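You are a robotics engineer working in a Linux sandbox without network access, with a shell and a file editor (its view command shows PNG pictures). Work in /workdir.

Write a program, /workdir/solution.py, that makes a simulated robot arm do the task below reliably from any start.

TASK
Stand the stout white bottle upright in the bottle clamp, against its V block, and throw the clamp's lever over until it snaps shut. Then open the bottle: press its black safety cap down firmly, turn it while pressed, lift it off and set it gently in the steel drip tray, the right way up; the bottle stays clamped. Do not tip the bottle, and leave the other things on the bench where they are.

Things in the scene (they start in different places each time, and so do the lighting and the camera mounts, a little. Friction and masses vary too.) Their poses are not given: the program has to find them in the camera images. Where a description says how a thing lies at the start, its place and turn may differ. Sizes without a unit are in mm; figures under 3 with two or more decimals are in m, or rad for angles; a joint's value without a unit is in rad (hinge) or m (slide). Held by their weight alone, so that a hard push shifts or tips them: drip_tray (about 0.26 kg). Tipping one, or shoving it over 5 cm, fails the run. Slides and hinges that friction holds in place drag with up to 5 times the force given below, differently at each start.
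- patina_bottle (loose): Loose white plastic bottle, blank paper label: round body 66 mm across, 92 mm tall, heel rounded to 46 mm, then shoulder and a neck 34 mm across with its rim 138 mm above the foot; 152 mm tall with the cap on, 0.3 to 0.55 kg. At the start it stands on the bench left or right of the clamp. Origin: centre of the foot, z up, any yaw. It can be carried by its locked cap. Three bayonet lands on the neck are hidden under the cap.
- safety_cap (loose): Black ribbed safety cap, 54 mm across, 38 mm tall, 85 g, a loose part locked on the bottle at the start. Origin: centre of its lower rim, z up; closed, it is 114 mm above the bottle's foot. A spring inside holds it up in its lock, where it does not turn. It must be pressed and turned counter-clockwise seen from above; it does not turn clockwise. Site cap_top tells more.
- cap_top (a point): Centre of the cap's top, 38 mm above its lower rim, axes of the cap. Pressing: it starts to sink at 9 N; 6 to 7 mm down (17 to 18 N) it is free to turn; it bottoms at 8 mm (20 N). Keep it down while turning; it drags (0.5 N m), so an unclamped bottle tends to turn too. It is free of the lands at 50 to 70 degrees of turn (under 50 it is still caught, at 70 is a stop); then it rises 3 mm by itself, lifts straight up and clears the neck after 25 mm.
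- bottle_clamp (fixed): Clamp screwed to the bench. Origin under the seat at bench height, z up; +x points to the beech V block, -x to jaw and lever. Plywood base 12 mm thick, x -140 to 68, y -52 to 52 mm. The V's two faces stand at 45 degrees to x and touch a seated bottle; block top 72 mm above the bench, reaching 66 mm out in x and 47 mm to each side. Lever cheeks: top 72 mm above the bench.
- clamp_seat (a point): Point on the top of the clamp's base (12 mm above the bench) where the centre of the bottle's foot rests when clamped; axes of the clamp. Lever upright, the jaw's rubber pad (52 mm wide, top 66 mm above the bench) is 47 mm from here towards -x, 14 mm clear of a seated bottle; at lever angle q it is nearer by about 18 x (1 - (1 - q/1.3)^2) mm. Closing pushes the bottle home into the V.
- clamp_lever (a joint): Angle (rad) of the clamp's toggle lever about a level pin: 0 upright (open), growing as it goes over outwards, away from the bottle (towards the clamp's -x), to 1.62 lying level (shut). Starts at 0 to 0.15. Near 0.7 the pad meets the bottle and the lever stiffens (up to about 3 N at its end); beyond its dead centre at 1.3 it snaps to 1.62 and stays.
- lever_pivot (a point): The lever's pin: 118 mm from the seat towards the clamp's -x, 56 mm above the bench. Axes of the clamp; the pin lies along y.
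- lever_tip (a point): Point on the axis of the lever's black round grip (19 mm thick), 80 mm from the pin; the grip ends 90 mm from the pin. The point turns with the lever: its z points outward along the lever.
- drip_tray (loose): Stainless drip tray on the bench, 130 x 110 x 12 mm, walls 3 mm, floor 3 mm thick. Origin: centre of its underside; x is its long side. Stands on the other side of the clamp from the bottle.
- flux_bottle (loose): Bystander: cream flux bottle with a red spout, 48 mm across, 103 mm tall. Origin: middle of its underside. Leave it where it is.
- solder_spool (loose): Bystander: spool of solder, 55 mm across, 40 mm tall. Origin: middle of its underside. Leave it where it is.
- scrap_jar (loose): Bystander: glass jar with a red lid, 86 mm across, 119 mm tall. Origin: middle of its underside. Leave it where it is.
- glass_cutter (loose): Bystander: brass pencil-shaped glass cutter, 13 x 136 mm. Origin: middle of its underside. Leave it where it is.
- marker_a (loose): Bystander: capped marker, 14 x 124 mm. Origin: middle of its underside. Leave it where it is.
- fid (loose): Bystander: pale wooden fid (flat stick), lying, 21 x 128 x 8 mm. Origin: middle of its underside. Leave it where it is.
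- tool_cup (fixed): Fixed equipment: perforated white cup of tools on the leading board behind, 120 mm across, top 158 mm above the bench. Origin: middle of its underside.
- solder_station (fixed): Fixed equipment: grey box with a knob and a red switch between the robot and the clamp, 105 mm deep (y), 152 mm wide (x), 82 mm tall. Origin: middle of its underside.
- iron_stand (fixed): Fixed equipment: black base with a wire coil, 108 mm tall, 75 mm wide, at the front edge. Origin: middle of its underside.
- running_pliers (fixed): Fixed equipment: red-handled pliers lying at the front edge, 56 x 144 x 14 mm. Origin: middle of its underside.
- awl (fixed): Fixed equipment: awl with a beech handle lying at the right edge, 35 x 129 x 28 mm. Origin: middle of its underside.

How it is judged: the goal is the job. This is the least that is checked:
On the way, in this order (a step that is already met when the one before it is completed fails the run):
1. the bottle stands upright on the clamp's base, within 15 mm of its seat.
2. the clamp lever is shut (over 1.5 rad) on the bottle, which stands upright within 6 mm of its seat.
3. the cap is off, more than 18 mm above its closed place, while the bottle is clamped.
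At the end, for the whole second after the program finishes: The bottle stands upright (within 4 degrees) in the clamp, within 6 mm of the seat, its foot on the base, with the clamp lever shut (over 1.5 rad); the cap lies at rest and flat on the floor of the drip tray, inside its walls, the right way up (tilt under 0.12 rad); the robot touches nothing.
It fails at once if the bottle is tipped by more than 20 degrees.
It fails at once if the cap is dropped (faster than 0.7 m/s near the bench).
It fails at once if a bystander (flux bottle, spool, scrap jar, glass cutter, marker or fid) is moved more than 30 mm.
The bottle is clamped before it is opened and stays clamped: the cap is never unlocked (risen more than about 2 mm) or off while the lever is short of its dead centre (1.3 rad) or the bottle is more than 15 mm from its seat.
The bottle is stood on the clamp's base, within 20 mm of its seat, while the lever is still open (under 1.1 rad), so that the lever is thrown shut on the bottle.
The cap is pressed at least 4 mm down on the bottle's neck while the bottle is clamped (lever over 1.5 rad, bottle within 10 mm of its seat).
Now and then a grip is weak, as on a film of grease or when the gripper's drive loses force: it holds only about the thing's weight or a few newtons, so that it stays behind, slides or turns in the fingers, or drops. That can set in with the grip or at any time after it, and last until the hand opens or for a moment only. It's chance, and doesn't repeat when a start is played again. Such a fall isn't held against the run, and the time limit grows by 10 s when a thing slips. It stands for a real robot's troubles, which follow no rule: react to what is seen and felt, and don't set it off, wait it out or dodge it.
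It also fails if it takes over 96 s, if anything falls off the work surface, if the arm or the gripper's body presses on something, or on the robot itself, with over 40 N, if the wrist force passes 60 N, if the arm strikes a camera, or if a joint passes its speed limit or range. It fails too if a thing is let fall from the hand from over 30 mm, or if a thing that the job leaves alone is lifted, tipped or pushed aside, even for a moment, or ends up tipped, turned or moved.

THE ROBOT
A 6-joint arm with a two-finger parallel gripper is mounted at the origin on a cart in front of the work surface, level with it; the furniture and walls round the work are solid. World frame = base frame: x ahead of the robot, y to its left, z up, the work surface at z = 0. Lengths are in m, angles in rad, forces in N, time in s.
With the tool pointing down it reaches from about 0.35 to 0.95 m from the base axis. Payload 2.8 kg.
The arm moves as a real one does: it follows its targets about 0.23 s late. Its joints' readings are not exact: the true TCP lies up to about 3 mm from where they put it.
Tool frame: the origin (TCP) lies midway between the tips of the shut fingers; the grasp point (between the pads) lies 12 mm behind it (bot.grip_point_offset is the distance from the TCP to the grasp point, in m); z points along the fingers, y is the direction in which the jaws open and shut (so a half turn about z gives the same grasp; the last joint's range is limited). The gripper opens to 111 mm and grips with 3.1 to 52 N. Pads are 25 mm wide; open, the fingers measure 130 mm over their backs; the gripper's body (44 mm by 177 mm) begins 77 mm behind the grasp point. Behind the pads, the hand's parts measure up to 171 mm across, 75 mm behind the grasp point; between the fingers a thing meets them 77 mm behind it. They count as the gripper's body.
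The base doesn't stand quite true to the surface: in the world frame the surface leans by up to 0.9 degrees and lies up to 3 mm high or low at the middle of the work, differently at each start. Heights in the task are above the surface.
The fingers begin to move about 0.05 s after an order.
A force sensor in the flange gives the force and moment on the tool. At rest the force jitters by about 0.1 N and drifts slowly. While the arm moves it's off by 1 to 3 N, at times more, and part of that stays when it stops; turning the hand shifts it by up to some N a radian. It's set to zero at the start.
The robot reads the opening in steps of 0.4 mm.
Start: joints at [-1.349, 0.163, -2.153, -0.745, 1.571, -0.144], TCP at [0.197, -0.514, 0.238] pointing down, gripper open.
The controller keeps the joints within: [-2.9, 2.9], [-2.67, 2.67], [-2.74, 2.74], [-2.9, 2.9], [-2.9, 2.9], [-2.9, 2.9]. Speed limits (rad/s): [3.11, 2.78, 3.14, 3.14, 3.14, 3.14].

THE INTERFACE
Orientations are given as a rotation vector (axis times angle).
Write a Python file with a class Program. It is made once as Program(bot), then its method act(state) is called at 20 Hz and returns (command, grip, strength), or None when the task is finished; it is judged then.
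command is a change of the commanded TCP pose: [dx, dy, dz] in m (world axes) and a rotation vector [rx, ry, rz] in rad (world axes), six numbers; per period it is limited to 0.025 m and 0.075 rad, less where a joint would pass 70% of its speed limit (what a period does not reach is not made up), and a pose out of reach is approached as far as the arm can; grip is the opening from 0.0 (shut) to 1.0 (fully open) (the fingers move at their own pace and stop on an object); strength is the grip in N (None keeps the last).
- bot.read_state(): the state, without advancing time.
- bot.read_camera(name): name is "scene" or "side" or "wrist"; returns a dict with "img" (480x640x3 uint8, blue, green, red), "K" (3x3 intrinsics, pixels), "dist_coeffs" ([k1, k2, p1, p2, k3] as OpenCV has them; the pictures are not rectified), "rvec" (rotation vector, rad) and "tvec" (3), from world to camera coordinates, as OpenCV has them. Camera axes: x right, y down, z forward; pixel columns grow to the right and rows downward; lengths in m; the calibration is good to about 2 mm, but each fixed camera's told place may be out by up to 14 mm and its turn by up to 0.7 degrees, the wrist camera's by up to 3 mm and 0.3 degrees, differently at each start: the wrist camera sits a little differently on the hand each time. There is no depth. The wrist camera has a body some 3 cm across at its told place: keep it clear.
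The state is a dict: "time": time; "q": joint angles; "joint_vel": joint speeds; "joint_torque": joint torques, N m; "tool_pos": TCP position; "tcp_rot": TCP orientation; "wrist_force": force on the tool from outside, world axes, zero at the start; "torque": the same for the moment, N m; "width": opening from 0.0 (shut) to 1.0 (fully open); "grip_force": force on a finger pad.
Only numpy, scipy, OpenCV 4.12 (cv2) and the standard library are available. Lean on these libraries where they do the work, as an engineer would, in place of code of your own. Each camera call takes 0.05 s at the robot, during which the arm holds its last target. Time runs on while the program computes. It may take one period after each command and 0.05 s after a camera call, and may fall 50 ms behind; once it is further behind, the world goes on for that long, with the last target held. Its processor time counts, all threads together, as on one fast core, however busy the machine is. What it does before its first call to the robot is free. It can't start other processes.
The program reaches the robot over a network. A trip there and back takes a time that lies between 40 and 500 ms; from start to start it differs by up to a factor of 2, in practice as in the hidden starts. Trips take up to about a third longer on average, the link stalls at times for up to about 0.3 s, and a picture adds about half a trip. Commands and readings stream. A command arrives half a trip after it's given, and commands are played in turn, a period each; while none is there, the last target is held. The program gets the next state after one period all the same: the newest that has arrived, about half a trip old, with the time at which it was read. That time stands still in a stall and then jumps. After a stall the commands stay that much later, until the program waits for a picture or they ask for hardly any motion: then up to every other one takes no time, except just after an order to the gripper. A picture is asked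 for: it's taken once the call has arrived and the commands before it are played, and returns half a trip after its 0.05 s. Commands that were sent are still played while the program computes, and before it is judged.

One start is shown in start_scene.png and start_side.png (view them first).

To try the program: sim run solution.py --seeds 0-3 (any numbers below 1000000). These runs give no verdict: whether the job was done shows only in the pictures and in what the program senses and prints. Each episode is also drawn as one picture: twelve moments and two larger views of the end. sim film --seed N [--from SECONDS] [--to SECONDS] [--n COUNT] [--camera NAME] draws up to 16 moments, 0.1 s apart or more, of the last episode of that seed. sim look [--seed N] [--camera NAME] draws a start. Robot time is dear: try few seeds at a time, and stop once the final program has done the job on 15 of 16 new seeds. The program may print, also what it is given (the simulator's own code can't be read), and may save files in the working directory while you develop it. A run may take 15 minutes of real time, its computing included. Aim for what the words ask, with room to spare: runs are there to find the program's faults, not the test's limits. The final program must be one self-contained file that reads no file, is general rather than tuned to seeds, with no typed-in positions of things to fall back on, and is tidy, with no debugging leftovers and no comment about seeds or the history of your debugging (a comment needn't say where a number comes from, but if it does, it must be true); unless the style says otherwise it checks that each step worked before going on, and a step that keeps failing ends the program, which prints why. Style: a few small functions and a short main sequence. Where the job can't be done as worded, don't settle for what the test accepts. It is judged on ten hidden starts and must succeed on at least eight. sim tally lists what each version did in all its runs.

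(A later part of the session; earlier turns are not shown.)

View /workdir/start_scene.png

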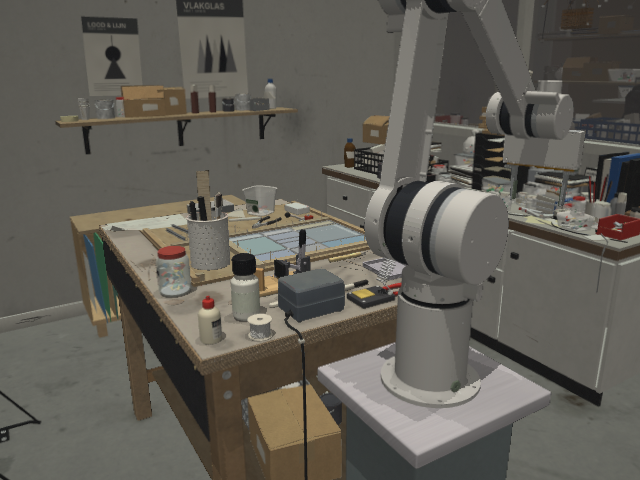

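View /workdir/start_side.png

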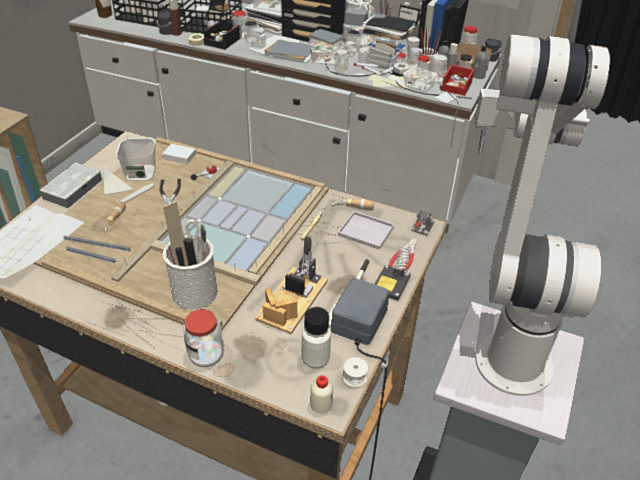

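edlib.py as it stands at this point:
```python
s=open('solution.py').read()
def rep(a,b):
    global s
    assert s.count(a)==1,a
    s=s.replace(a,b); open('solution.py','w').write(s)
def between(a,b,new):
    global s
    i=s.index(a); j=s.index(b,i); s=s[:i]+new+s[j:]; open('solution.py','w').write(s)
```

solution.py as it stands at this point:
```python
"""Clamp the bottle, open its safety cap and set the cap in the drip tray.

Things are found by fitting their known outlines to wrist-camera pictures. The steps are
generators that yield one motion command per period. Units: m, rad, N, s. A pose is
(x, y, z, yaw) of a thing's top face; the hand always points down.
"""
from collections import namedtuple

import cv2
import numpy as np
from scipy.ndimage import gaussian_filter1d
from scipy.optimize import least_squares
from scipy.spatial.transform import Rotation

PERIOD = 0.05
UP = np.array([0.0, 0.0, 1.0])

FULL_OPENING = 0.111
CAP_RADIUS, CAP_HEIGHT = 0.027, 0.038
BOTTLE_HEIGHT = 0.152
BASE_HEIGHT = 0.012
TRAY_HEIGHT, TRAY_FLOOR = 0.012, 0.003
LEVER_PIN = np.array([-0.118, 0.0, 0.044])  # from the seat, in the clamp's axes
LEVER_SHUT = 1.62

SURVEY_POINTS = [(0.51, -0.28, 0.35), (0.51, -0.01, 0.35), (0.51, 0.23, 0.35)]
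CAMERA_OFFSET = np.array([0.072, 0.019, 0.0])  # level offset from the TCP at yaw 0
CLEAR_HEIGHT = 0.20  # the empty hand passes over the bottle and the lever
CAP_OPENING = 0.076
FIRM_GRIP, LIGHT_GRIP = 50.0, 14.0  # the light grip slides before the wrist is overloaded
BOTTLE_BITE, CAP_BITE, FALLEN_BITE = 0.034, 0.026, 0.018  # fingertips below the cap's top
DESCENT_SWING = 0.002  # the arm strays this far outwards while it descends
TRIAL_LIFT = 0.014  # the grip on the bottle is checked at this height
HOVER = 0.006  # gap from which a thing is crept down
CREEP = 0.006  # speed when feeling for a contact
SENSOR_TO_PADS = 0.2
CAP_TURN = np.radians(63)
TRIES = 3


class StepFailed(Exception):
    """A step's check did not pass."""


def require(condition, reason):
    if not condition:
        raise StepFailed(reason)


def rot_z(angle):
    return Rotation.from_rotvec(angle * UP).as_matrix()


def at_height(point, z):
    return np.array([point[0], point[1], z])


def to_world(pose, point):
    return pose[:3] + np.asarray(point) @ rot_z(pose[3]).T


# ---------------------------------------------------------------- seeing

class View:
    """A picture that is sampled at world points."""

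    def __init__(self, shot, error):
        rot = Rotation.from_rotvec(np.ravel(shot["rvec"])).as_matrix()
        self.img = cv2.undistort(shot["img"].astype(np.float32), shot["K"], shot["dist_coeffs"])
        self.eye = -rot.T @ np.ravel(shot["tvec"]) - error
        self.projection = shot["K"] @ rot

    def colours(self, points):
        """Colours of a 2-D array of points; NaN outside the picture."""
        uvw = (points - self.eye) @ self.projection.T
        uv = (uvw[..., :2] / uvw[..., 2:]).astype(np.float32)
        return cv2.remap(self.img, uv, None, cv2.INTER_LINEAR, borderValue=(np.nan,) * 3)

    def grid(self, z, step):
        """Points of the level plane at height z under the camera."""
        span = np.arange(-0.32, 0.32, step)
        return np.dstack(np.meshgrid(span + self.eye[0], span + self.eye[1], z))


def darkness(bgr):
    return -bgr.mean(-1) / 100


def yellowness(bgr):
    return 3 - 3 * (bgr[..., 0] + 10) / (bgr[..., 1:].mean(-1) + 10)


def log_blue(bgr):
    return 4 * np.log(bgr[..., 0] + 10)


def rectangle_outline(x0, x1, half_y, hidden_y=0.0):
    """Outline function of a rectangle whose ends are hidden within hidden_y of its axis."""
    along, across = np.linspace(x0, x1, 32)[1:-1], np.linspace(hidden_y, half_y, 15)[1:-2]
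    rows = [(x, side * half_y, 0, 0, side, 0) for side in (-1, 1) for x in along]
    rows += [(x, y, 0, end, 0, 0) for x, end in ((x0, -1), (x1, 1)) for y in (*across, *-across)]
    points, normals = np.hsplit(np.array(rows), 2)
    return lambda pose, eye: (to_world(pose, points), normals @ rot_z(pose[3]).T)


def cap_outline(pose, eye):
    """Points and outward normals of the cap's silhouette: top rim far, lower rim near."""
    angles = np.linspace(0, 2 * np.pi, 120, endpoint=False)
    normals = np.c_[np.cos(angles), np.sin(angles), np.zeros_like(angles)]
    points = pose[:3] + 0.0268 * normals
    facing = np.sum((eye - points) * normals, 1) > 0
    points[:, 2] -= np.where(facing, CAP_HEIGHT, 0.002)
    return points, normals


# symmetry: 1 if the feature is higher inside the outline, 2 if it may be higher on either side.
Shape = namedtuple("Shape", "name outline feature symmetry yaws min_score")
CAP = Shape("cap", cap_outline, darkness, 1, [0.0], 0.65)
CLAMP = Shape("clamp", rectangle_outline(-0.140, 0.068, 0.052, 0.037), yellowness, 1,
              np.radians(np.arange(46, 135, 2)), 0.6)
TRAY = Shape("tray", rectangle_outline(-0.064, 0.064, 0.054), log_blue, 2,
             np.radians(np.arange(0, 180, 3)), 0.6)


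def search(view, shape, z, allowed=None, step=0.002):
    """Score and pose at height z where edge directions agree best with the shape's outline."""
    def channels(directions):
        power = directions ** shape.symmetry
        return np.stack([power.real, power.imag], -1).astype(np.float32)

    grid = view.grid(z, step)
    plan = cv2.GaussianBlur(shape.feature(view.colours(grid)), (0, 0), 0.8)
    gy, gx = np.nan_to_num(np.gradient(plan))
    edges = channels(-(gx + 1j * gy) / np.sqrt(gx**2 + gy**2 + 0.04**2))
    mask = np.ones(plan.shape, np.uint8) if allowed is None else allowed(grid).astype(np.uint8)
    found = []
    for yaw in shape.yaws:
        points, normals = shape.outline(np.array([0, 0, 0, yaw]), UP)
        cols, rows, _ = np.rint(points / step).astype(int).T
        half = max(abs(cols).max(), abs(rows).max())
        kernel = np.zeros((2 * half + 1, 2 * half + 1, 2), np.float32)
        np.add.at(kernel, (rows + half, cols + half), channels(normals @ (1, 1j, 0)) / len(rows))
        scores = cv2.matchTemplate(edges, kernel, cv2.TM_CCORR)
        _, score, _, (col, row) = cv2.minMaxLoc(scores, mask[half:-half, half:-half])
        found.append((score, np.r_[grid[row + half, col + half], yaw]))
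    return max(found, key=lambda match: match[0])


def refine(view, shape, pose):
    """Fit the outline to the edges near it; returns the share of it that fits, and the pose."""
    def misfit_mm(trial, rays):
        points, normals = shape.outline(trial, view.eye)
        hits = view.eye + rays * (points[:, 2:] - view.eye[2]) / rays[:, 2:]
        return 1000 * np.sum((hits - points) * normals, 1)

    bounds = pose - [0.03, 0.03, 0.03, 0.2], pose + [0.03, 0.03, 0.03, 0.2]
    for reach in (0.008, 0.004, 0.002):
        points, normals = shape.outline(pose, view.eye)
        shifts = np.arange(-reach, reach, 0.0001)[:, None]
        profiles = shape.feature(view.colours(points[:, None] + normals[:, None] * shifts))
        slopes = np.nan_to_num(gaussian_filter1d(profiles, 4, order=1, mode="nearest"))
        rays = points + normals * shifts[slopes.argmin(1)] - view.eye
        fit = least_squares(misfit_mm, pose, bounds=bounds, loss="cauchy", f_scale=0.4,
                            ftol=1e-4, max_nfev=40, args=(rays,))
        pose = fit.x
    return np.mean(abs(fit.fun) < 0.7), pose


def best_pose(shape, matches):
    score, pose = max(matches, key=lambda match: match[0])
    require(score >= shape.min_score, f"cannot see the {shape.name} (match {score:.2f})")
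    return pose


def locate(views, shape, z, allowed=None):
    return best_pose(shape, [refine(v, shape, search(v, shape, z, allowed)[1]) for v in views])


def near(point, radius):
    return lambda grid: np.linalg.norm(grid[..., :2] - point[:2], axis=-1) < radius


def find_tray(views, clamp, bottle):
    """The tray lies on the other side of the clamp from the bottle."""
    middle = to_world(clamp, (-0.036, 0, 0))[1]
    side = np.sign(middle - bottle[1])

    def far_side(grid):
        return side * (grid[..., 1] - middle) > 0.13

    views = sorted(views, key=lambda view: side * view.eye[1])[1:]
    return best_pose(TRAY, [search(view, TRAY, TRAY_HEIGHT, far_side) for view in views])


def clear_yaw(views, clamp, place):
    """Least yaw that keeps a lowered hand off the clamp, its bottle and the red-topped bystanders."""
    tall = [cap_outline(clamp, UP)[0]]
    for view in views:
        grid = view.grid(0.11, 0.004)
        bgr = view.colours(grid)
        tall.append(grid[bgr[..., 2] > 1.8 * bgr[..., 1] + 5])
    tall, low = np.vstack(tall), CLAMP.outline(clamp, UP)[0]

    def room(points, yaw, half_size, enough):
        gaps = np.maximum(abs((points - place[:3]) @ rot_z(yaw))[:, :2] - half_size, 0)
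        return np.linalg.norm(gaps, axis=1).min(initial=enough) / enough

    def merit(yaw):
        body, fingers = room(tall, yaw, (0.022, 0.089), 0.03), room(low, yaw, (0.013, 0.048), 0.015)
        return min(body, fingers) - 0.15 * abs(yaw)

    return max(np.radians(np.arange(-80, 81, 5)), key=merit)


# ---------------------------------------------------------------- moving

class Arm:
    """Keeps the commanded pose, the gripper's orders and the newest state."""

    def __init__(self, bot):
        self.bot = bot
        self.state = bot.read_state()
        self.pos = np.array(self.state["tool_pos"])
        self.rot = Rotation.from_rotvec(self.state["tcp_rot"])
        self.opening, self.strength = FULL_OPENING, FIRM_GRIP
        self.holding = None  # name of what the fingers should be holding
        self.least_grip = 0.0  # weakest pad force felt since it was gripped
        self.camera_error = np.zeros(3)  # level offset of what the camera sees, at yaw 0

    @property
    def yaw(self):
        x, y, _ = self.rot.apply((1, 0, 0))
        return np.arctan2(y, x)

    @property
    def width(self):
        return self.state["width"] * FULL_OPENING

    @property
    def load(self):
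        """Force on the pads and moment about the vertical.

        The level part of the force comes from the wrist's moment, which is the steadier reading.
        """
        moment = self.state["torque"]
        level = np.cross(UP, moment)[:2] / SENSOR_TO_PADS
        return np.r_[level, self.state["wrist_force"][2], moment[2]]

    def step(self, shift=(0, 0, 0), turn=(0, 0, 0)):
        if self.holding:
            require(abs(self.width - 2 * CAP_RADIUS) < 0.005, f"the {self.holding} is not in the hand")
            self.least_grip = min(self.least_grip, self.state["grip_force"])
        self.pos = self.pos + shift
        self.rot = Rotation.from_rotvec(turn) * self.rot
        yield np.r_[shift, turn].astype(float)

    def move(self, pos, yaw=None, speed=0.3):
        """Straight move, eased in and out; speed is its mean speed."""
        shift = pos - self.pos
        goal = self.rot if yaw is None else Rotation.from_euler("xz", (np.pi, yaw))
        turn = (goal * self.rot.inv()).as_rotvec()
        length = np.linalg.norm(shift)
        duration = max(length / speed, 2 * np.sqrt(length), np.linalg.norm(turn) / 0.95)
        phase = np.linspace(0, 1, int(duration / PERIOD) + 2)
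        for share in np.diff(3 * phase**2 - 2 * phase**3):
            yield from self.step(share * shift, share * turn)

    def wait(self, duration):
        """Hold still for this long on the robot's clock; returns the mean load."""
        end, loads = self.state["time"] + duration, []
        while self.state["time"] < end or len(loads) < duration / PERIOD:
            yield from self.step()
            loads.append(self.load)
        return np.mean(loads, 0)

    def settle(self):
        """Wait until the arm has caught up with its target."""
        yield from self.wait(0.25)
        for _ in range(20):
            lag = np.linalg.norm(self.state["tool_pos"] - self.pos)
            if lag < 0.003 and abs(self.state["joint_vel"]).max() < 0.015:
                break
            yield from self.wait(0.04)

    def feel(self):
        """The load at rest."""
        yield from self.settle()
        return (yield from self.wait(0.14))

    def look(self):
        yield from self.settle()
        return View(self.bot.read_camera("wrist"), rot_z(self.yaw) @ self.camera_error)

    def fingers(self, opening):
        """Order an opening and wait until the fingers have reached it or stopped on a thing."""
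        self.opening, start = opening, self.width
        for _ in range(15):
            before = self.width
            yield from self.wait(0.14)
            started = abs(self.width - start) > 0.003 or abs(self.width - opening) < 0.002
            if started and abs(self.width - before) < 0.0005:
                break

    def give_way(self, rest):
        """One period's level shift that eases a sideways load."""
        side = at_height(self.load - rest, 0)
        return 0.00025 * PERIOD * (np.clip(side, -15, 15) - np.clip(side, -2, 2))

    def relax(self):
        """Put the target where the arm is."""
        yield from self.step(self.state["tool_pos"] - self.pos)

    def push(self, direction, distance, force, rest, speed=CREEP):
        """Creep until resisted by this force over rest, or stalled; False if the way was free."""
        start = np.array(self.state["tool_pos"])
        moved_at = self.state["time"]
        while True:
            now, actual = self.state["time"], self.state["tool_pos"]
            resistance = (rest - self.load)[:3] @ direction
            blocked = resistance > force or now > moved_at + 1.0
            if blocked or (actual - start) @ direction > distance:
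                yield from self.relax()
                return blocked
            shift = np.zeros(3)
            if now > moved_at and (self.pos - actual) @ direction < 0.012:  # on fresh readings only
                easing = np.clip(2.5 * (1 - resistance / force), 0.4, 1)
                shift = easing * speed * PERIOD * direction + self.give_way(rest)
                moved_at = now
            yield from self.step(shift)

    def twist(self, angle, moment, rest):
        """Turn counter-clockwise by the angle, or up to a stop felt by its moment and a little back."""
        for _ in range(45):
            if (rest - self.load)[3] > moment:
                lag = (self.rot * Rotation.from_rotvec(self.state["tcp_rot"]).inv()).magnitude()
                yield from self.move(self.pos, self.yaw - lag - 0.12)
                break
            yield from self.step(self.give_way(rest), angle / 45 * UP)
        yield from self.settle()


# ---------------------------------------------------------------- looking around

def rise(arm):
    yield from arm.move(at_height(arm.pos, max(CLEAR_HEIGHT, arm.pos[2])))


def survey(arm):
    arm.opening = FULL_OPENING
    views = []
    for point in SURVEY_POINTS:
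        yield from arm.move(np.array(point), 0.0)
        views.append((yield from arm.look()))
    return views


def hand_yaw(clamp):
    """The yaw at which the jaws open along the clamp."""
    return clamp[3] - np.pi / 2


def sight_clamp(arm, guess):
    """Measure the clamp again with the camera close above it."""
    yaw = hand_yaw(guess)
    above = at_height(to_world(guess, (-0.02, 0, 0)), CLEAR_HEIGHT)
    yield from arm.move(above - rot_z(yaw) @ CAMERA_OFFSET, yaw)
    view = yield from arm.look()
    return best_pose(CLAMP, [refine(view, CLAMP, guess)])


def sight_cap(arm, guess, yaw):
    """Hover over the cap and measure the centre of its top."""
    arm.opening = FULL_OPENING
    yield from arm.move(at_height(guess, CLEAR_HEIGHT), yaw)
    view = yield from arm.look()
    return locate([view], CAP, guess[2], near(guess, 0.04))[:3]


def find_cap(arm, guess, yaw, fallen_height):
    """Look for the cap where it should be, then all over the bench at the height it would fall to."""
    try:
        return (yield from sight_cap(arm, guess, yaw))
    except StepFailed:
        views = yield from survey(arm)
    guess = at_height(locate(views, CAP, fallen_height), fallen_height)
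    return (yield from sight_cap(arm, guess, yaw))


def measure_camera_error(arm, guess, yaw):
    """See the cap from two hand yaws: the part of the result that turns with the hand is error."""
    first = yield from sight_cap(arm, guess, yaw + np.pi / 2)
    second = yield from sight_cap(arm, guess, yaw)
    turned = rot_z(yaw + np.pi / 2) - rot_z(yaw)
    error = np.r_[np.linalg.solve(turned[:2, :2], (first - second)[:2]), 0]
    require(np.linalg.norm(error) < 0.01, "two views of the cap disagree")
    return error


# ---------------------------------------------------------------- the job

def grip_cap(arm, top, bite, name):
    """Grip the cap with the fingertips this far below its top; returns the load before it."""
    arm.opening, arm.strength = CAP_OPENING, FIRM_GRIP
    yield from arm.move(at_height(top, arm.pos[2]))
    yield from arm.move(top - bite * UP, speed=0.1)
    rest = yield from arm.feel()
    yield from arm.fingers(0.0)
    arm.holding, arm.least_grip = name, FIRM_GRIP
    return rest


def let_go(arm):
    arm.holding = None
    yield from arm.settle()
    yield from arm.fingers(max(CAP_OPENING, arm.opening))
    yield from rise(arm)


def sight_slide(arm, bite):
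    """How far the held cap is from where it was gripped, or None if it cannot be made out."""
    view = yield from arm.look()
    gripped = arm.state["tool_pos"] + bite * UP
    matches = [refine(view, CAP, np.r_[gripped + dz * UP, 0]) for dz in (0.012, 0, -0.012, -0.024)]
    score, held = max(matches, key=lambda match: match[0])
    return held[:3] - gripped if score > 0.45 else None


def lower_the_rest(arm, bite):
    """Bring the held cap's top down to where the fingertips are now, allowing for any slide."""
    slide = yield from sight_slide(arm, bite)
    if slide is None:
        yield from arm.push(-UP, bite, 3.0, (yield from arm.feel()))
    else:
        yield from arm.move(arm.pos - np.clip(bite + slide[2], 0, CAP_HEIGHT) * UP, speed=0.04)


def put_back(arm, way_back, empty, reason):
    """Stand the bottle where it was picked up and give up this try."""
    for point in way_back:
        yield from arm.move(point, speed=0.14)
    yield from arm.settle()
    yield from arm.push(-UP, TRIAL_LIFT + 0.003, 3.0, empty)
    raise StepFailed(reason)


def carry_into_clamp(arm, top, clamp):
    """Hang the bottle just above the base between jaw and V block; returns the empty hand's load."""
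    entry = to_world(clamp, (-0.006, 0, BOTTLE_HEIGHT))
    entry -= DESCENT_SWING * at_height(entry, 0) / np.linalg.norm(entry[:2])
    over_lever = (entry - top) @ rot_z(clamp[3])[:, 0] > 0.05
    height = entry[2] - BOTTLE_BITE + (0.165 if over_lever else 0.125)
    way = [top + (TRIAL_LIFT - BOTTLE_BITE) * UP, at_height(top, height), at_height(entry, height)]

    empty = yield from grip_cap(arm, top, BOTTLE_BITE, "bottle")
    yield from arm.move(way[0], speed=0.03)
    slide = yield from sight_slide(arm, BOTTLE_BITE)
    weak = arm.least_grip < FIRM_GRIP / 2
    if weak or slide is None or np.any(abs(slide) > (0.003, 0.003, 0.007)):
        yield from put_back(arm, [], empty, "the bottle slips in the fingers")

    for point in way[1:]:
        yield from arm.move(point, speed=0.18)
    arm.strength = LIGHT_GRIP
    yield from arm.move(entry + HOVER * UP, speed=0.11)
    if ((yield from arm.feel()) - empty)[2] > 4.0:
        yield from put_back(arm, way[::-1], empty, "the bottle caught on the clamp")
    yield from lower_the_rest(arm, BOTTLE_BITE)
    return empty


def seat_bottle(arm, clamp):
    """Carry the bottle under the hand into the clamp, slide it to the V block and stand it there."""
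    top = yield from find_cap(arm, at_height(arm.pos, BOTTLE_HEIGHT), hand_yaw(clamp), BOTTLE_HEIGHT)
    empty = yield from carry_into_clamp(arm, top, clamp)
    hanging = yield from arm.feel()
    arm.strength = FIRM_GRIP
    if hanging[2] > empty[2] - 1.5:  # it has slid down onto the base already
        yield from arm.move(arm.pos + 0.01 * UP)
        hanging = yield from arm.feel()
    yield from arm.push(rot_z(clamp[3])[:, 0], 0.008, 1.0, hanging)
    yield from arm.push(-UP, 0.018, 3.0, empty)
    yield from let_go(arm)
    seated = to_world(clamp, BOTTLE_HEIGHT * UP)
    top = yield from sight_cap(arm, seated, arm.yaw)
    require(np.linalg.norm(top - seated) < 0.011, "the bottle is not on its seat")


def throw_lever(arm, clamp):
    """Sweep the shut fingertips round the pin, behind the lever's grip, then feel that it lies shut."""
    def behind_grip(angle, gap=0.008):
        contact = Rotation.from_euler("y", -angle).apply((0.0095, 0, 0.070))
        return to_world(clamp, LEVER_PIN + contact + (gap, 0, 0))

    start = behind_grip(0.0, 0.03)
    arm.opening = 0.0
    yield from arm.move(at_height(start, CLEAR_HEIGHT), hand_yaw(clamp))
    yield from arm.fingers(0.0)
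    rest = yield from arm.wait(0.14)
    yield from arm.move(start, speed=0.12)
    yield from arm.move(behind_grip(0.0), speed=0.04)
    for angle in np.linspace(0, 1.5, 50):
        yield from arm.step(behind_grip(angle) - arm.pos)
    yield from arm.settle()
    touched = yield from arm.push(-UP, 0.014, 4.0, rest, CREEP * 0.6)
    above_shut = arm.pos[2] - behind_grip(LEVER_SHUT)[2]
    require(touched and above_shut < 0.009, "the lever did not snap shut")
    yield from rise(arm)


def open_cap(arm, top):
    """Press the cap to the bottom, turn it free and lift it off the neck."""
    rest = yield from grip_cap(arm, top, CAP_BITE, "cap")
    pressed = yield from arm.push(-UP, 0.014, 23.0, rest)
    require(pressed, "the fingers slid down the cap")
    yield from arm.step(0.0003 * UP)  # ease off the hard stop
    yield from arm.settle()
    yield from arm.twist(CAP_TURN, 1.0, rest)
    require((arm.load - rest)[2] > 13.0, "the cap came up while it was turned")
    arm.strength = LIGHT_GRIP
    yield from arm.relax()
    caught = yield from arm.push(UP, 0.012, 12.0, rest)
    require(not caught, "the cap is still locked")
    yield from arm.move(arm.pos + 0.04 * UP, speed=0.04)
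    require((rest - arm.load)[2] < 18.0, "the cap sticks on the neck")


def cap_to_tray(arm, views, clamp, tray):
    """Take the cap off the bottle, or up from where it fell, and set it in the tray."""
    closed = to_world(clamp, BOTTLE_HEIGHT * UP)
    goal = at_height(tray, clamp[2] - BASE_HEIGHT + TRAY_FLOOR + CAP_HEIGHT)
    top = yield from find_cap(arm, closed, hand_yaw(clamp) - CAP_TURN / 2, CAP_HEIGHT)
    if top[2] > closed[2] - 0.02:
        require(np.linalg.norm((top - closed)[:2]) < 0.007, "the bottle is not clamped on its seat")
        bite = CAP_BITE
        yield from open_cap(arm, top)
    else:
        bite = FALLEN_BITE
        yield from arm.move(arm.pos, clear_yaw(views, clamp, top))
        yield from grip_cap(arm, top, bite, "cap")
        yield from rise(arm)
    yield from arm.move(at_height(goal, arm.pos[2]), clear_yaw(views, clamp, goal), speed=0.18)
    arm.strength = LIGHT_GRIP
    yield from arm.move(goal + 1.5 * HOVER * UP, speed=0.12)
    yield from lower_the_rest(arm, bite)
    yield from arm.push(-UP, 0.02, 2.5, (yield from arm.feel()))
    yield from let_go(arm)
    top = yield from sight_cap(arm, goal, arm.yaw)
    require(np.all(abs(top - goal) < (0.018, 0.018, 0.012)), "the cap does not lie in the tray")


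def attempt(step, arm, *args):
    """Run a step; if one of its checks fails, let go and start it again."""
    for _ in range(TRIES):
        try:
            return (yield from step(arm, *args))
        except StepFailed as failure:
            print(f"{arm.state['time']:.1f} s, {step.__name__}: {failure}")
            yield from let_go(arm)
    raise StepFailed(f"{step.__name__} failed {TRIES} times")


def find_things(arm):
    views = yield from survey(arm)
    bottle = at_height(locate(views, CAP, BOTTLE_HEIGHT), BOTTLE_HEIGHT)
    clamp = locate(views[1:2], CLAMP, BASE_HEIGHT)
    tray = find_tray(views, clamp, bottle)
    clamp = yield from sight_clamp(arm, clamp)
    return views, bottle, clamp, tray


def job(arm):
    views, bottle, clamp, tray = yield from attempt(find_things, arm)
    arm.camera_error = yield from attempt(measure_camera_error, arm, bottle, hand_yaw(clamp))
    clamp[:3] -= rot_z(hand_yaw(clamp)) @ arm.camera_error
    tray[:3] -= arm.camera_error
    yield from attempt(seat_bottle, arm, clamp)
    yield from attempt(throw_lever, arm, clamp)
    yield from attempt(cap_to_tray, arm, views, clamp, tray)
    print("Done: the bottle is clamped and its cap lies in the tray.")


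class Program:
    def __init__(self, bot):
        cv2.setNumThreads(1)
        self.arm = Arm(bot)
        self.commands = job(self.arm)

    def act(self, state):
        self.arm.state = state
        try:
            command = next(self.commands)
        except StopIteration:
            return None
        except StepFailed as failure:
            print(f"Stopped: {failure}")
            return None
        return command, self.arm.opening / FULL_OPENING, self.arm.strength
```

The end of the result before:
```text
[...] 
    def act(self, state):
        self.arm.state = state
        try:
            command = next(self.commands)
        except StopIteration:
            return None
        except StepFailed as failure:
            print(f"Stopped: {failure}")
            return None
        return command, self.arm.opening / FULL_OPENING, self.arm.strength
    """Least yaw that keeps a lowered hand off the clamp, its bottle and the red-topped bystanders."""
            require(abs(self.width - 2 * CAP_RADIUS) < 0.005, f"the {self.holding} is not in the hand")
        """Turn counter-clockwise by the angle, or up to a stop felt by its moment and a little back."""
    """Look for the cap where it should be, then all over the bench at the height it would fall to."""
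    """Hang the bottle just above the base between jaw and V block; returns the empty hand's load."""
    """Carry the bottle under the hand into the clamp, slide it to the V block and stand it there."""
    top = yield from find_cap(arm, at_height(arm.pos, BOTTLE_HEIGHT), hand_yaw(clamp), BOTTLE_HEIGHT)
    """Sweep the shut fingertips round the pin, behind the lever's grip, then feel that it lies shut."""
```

```bash
cd /workdir; cat > ed.py <<'E'
from edlib import *
rep("CREEP = 0.006  # speed when feeling for a contact","CREEP, SLOW_CREEP = 0.006, 0.004  # speeds when feeling for a sprung and a hard contact")
rep("CREEP * 0.6","SLOW_CREEP")
rep("off the clamp, its bottle and the red-topped bystanders","off the clamp, its bottle and red-topped things")
rep('''            require(abs(self.width - 2 * CAP_RADIUS) < 0.005, f"the {self.holding} is not in the hand")''','''            on_cap = abs(self.width - 2 * CAP_RADIUS) < 0.005
            require(on_cap, f"the {self.holding} is not in the hand")''')
rep("by the angle, or up to a stop felt by its moment and a little back.","by the angle; back off a little from a stop felt on the way.")
rep("then all over the bench at the height it would fall to.","then all over the bench in case it fell.")
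rep("just above the base between jaw and V block;","just above the clamp's base;")
rep("slide it to the V block and stand it there.","and stand it against the V block.")
rep("into the clamp, and stand","into the clamp and stand")
rep("    top = yield from find_cap(arm, at_height(arm.pos, BOTTLE_HEIGHT),","    below = at_height(arm.pos, BOTTLE_HEIGHT)\n    top = yield from find_cap(arm, below,")
rep("Sweep the shut fingertips round the pin, behind the lever's grip, then","Sweep the lever over with the shut fingertips, then")
rep("points = pose[:3] + 0.0268 * normals","points = pose[:3] + (CAP_RADIUS - 0.0002) * normals  # ribbed, so it looks a little smaller")
between("def cap_to_tray","def attempt",'''def set_in_tray(arm, goal, yaw, bite):
    """Set the held cap down with its top at the goal, and see that it lies there."""
    yield from arm.move(at_height(goal, arm.pos[2]), yaw, speed=0.18)
    arm.strength = LIGHT_GRIP
    yield from arm.move(goal + 1.5 * HOVER * UP, speed=0.12)
    yield from lower_the_rest(arm, bite)
    hanging = yield from arm.feel()
    yield from arm.push(-UP, 0.02, 2.5, hanging, SLOW_CREEP)
    yield from let_go(arm)
    top = yield from sight_cap(arm, goal, yaw)
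    require(np.all(abs(top - goal) < (0.018, 0.018, 0.012)), "the cap does not lie in the tray")


def cap_to_tray(arm, views, clamp, tray):
    """Take the cap off the bottle, or up from where it fell, and set it in the tray."""
    closed = to_world(clamp, BOTTLE_HEIGHT * UP)
    goal = at_height(tray, clamp[2] - BASE_HEIGHT + TRAY_FLOOR + CAP_HEIGHT)
    top = yield from find_cap(arm, closed, hand_yaw(clamp) - CAP_TURN / 2, CAP_HEIGHT)
    if top[2] > closed[2] - 0.02:
        require(np.linalg.norm((top - closed)[:2]) < 0.007, "the bottle is not clamped on its seat")
        bite = CAP_BITE
        yield from open_cap(arm, top)
    else:
        bite = FALLEN_BITE
        yield from arm.move(arm.pos, clear_yaw(views, clamp, top))
        yield from grip_cap(arm, top, bite, "cap")
        yield from rise(arm)
    yield from set_in_tray(arm, goal, clear_yaw(views, clamp, goal), bite)


''')
E
python3 ed.py; awk 'length>100' solution.py; sim run solution.py --seeds 100-107 | grep -v printed: | tee f1.txt
```

```text
seed 100: ran (61.8 s, 1.02 s of it while the program computed)
  peaks (forces smoothed over 0.04 s; joint_speed as a share of its limit): {'wrist_N': 41.45, 'joint_speed': 0.44}
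    Done: the bottle is clamped and its cap lies in the tray.
seed 101: ran (62.46 s, 1.1 s of it while the program computed)
  peaks (forces smoothed over 0.04 s; joint_speed as a share of its limit): {'wrist_N': 37.77, 'joint_speed': 0.49}
    Done: the bottle is clamped and its cap lies in the tray.
seed 102: ran (61.66 s, 1.08 s of it while the program computed)
  peaks (forces smoothed over 0.04 s; joint_speed as a share of its limit): {'wrist_N': 39.32, 'joint_speed': 0.56}
    Done: the bottle is clamped and its cap lies in the tray.
seed 103: ran (62.78 s, 1.23 s of it while the program computed)
  peaks (forces smoothed over 0.04 s; joint_speed as a share of its limit): {'wrist_N': 39.43, 'joint_speed': 0.43}
    Done: the bottle is clamped and its cap lies in the tray.
seed 104: ran (64.08 s, 1.11 s of it while the program computed)
  peaks (forces smoothed over 0.04 s; joint_speed as a share of its limit): {'wrist_N': 42.04, 'joint_speed': 0.45}
    Done: the bottle is clamped and its cap lies in the tray.
seed 105: ran (63.49 s, 1.1 s of it while the program computed)
  peaks (forces smoothed over 0.04 s; joint_speed as a share of its limit): {'wrist_N': 38.86, 'joint_speed': 0.54}
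    Done: the bottle is clamped and its cap lies in the tray.
seed 106: ran (63.23 s, 1.07 s of it while the program computed)
  peaks (forces smoothed over 0.04 s; joint_speed as a share of its limit): {'wrist_N': 41.23, 'joint_speed': 0.43}
    Done: the bottle is clamped and its cap lies in the tray.
seed 107: ran (61.75 s, 1.13 s of it while the program computed)
  peaks (forces smoothed over 0.04 s; joint_speed as a share of its limit): {'wrist_N': 42.66, 'joint_speed': 0.53}
    Done: the bottle is clamped and its cap lies in the tray.
seed 100 drawn, picture: /workdir/pics/film_50_100.png
seed 101 drawn, picture: /workdir/pics/film_50_101.png
seed 102 drawn, picture: /workdir/pics/film_50_102.png
seed 103 drawn, picture: /workdir/pics/film_50_103.png
seed 104 drawn, picture: /workdir/pics/film_50_104.png
seed 105 drawn, picture: /workdir/pics/film_50_105.png
seed 106 drawn, picture: /workdir/pics/film_50_106.png
seed 107 drawn, picture: /workdir/pics/film_50_107.png
8 run
```

```bash
cd /workdir; sim run solution.py --seeds 108-115 | grep -v -E "printed:|drawn"; python3 -c "
import cv2,glob,numpy as np
T=[]
for s in range(100,116):
    I=cv2.imread(glob.glob(f'pics/film_*_{s}.png')[0])[675:]
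    t=np.hstack([cv2.resize(I[:340,110:510],(247,300)),cv2.resize(I[150:410,760:1020],(300,300))]); cv2.putText(t,str(s),(3,18),0,.6,(0,255,255),2); T.append(t)
cv2.imwrite('m.png',np.vstack([np.hstack(T[i:i+4]) for i in range(0,16,4)]))"; sim tally
```

View /workdir/m.png

```text
seed 108: ran (62.88 s, 1.09 s of it while the program computed)
  peaks (forces smoothed over 0.04 s; joint_speed as a share of its limit): {'wrist_N': 35.83, 'joint_speed': 0.59}
    Done: the bottle is clamped and its cap lies in the tray.
seed 109: ran (70.24 s, 1.19 s of it while the program computed)
  peaks (forces smoothed over 0.04 s; joint_speed as a share of its limit): {'wrist_N': 39.86, 'joint_speed': 0.43}
    44.0 s, cap_to_tray: the fingers slid down the cap
    Done: the bottle is clamped and its cap lies in the tray.
seed 110: ran (65.23 s, 1.11 s of it while the program computed)
  peaks (forces smoothed over 0.04 s; joint_speed as a share of its limit): {'wrist_N': 38.98, 'joint_speed': 0.44}
    Done: the bottle is clamped and its cap lies in the tray.
seed 111: ran (69.14 s, 1.2 s of it while the program computed)
  peaks (forces smoothed over 0.04 s; joint_speed as a share of its limit): {'wrist_N': 40.1, 'joint_speed': 0.43}
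    43.4 s, cap_to_tray: the fingers slid down the cap
    Done: the bottle is clamped and its cap lies in the tray.
seed 112: ran (61.57 s, 1.06 s of it while the program computed)
  peaks (forces smoothed over 0.04 s; joint_speed as a share of its limit): {'wrist_N': 39.35, 'joint_speed': 0.44}
    Done: the bottle is clamped and its cap lies in the tray.
seed 113: ran (64.09 s, 1.1 s of it while the program computed)
  peaks (forces smoothed over 0.04 s; joint_speed as a share of its limit): {'wrist_N': 40.62, 'joint_speed': 0.54}
    Done: the bottle is clamped and its cap lies in the tray.
seed 114: ran (61.62 s, 1.15 s of it while the program computed)
  peaks (forces smoothed over 0.04 s; joint_speed as a share of its limit): {'wrist_N': 39.11, 'joint_speed': 0.43}
    Done: the bottle is clamped and its cap lies in the tray.
seed 115: ran (69.98 s, 1.16 s of it while the program computed)
  peaks (forces smoothed over 0.04 s; joint_speed as a share of its limit): {'wrist_N': 38.51, 'joint_speed': 0.58}
    20.2 s, seat_bottle: the bottle slips in the fingers
    Done: the bottle is clamped and its cap lies in the tray.
8 run
versions 1-4: 17 runs
version 5, dev.py: 4 runs, on seeds 2-5; peak wrist force 46 N, highest fall 2 mm, largest shift of a thing to be left alone 0 mm
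version 6, dev.py: 6 runs, on seeds 6-11; peak wrist force 39 N, highest fall 3 mm, largest shift of a thing to be left alone 0 mm
version 7, dev.py: 1 runs, on seeds 12; peak wrist force 45 N, highest fall 15 mm, largest shift of a thing to be left alone 0 mm
version 8, dev.py: 1 runs, on seeds 13; peak wrist force 34 N, highest fall 152 mm, largest shift of a thing to be left alone 0 mm
version 9, dev.py: 1 runs, on seeds 12; peak wrist force 42 N, highest fall 2 mm, largest shift of a thing to be left alone 0 mm
version 10, dev.py: 1 runs, on seeds 14; peak wrist force 38 N, highest fall 102 mm, largest shift of a thing to be left alone 0 mm
version 11, dev.py: 1 runs, on seeds 12; peak wrist force 64 N, highest fall 2 mm, largest shift of a thing to be left alone 0 mm
version 12, dev.py: 1 runs, on seeds 15; peak wrist force 38 N, highest fall 17 mm, largest shift of a thing to be left alone 0 mm
version 13, dev.py: 1 runs, on seeds 12; peak wrist force 43 N, highest fall 1 mm, largest shift of a thing to be left alone 0 mm
version 14, dev.py: 4 runs, on seeds 16-19; peak wrist force 43 N, highest fall 2 mm, largest shift of a thing to be left alone 0 mm
version 15, dev.py: 4 runs, on seeds 20-23; peak wrist force 42 N, highest fall 1 mm, largest shift of a thing to be left alone 0 mm
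version 16, solution.py as it stands: 16 runs, on seeds 100-115; peak wrist force 43 N, highest fall 1 mm, largest shift of a thing to be left alone 0 mm
```

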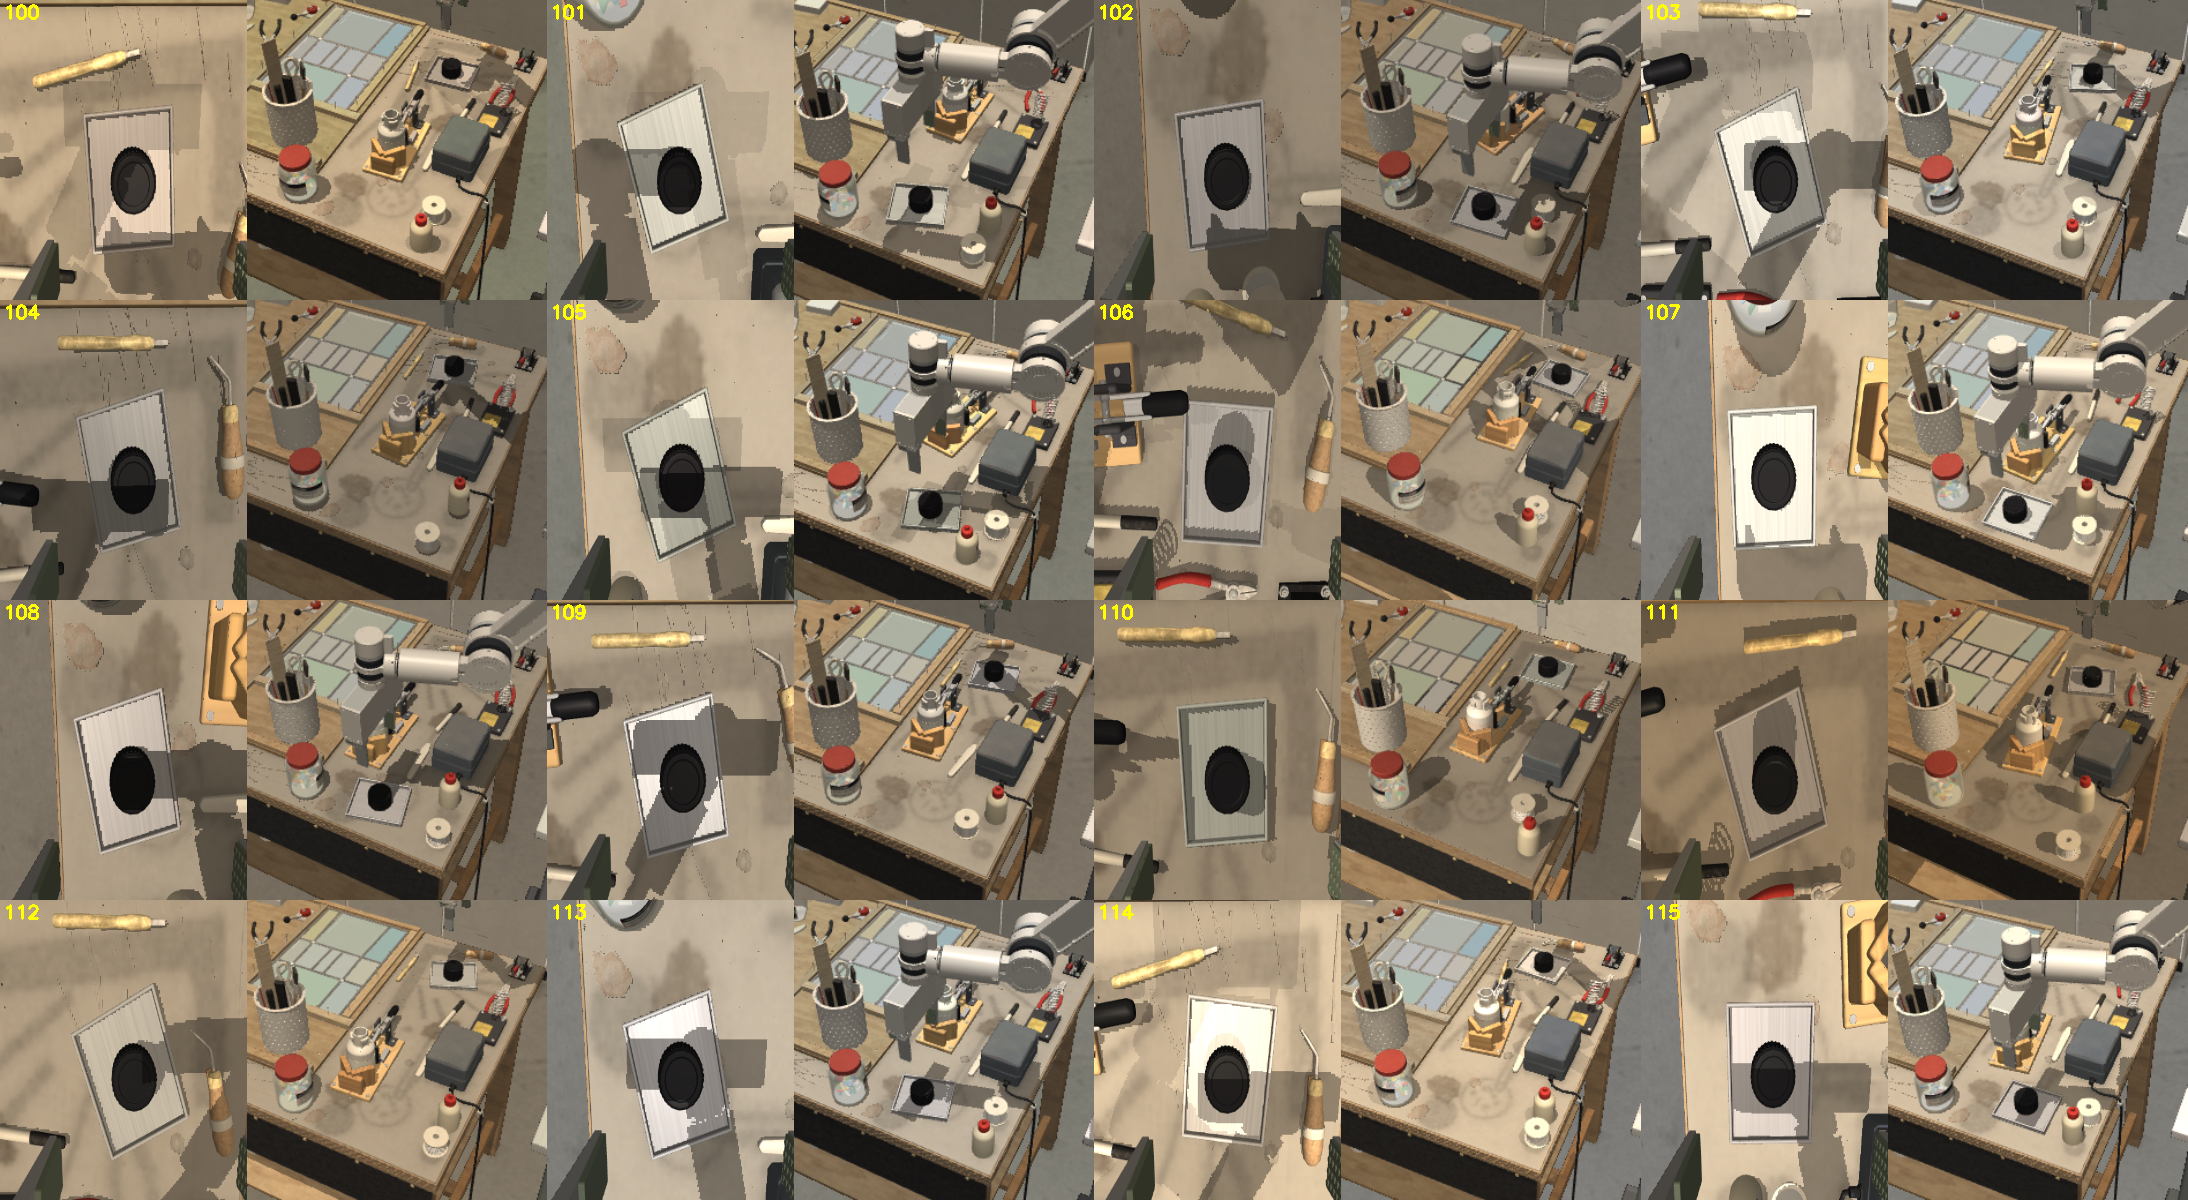

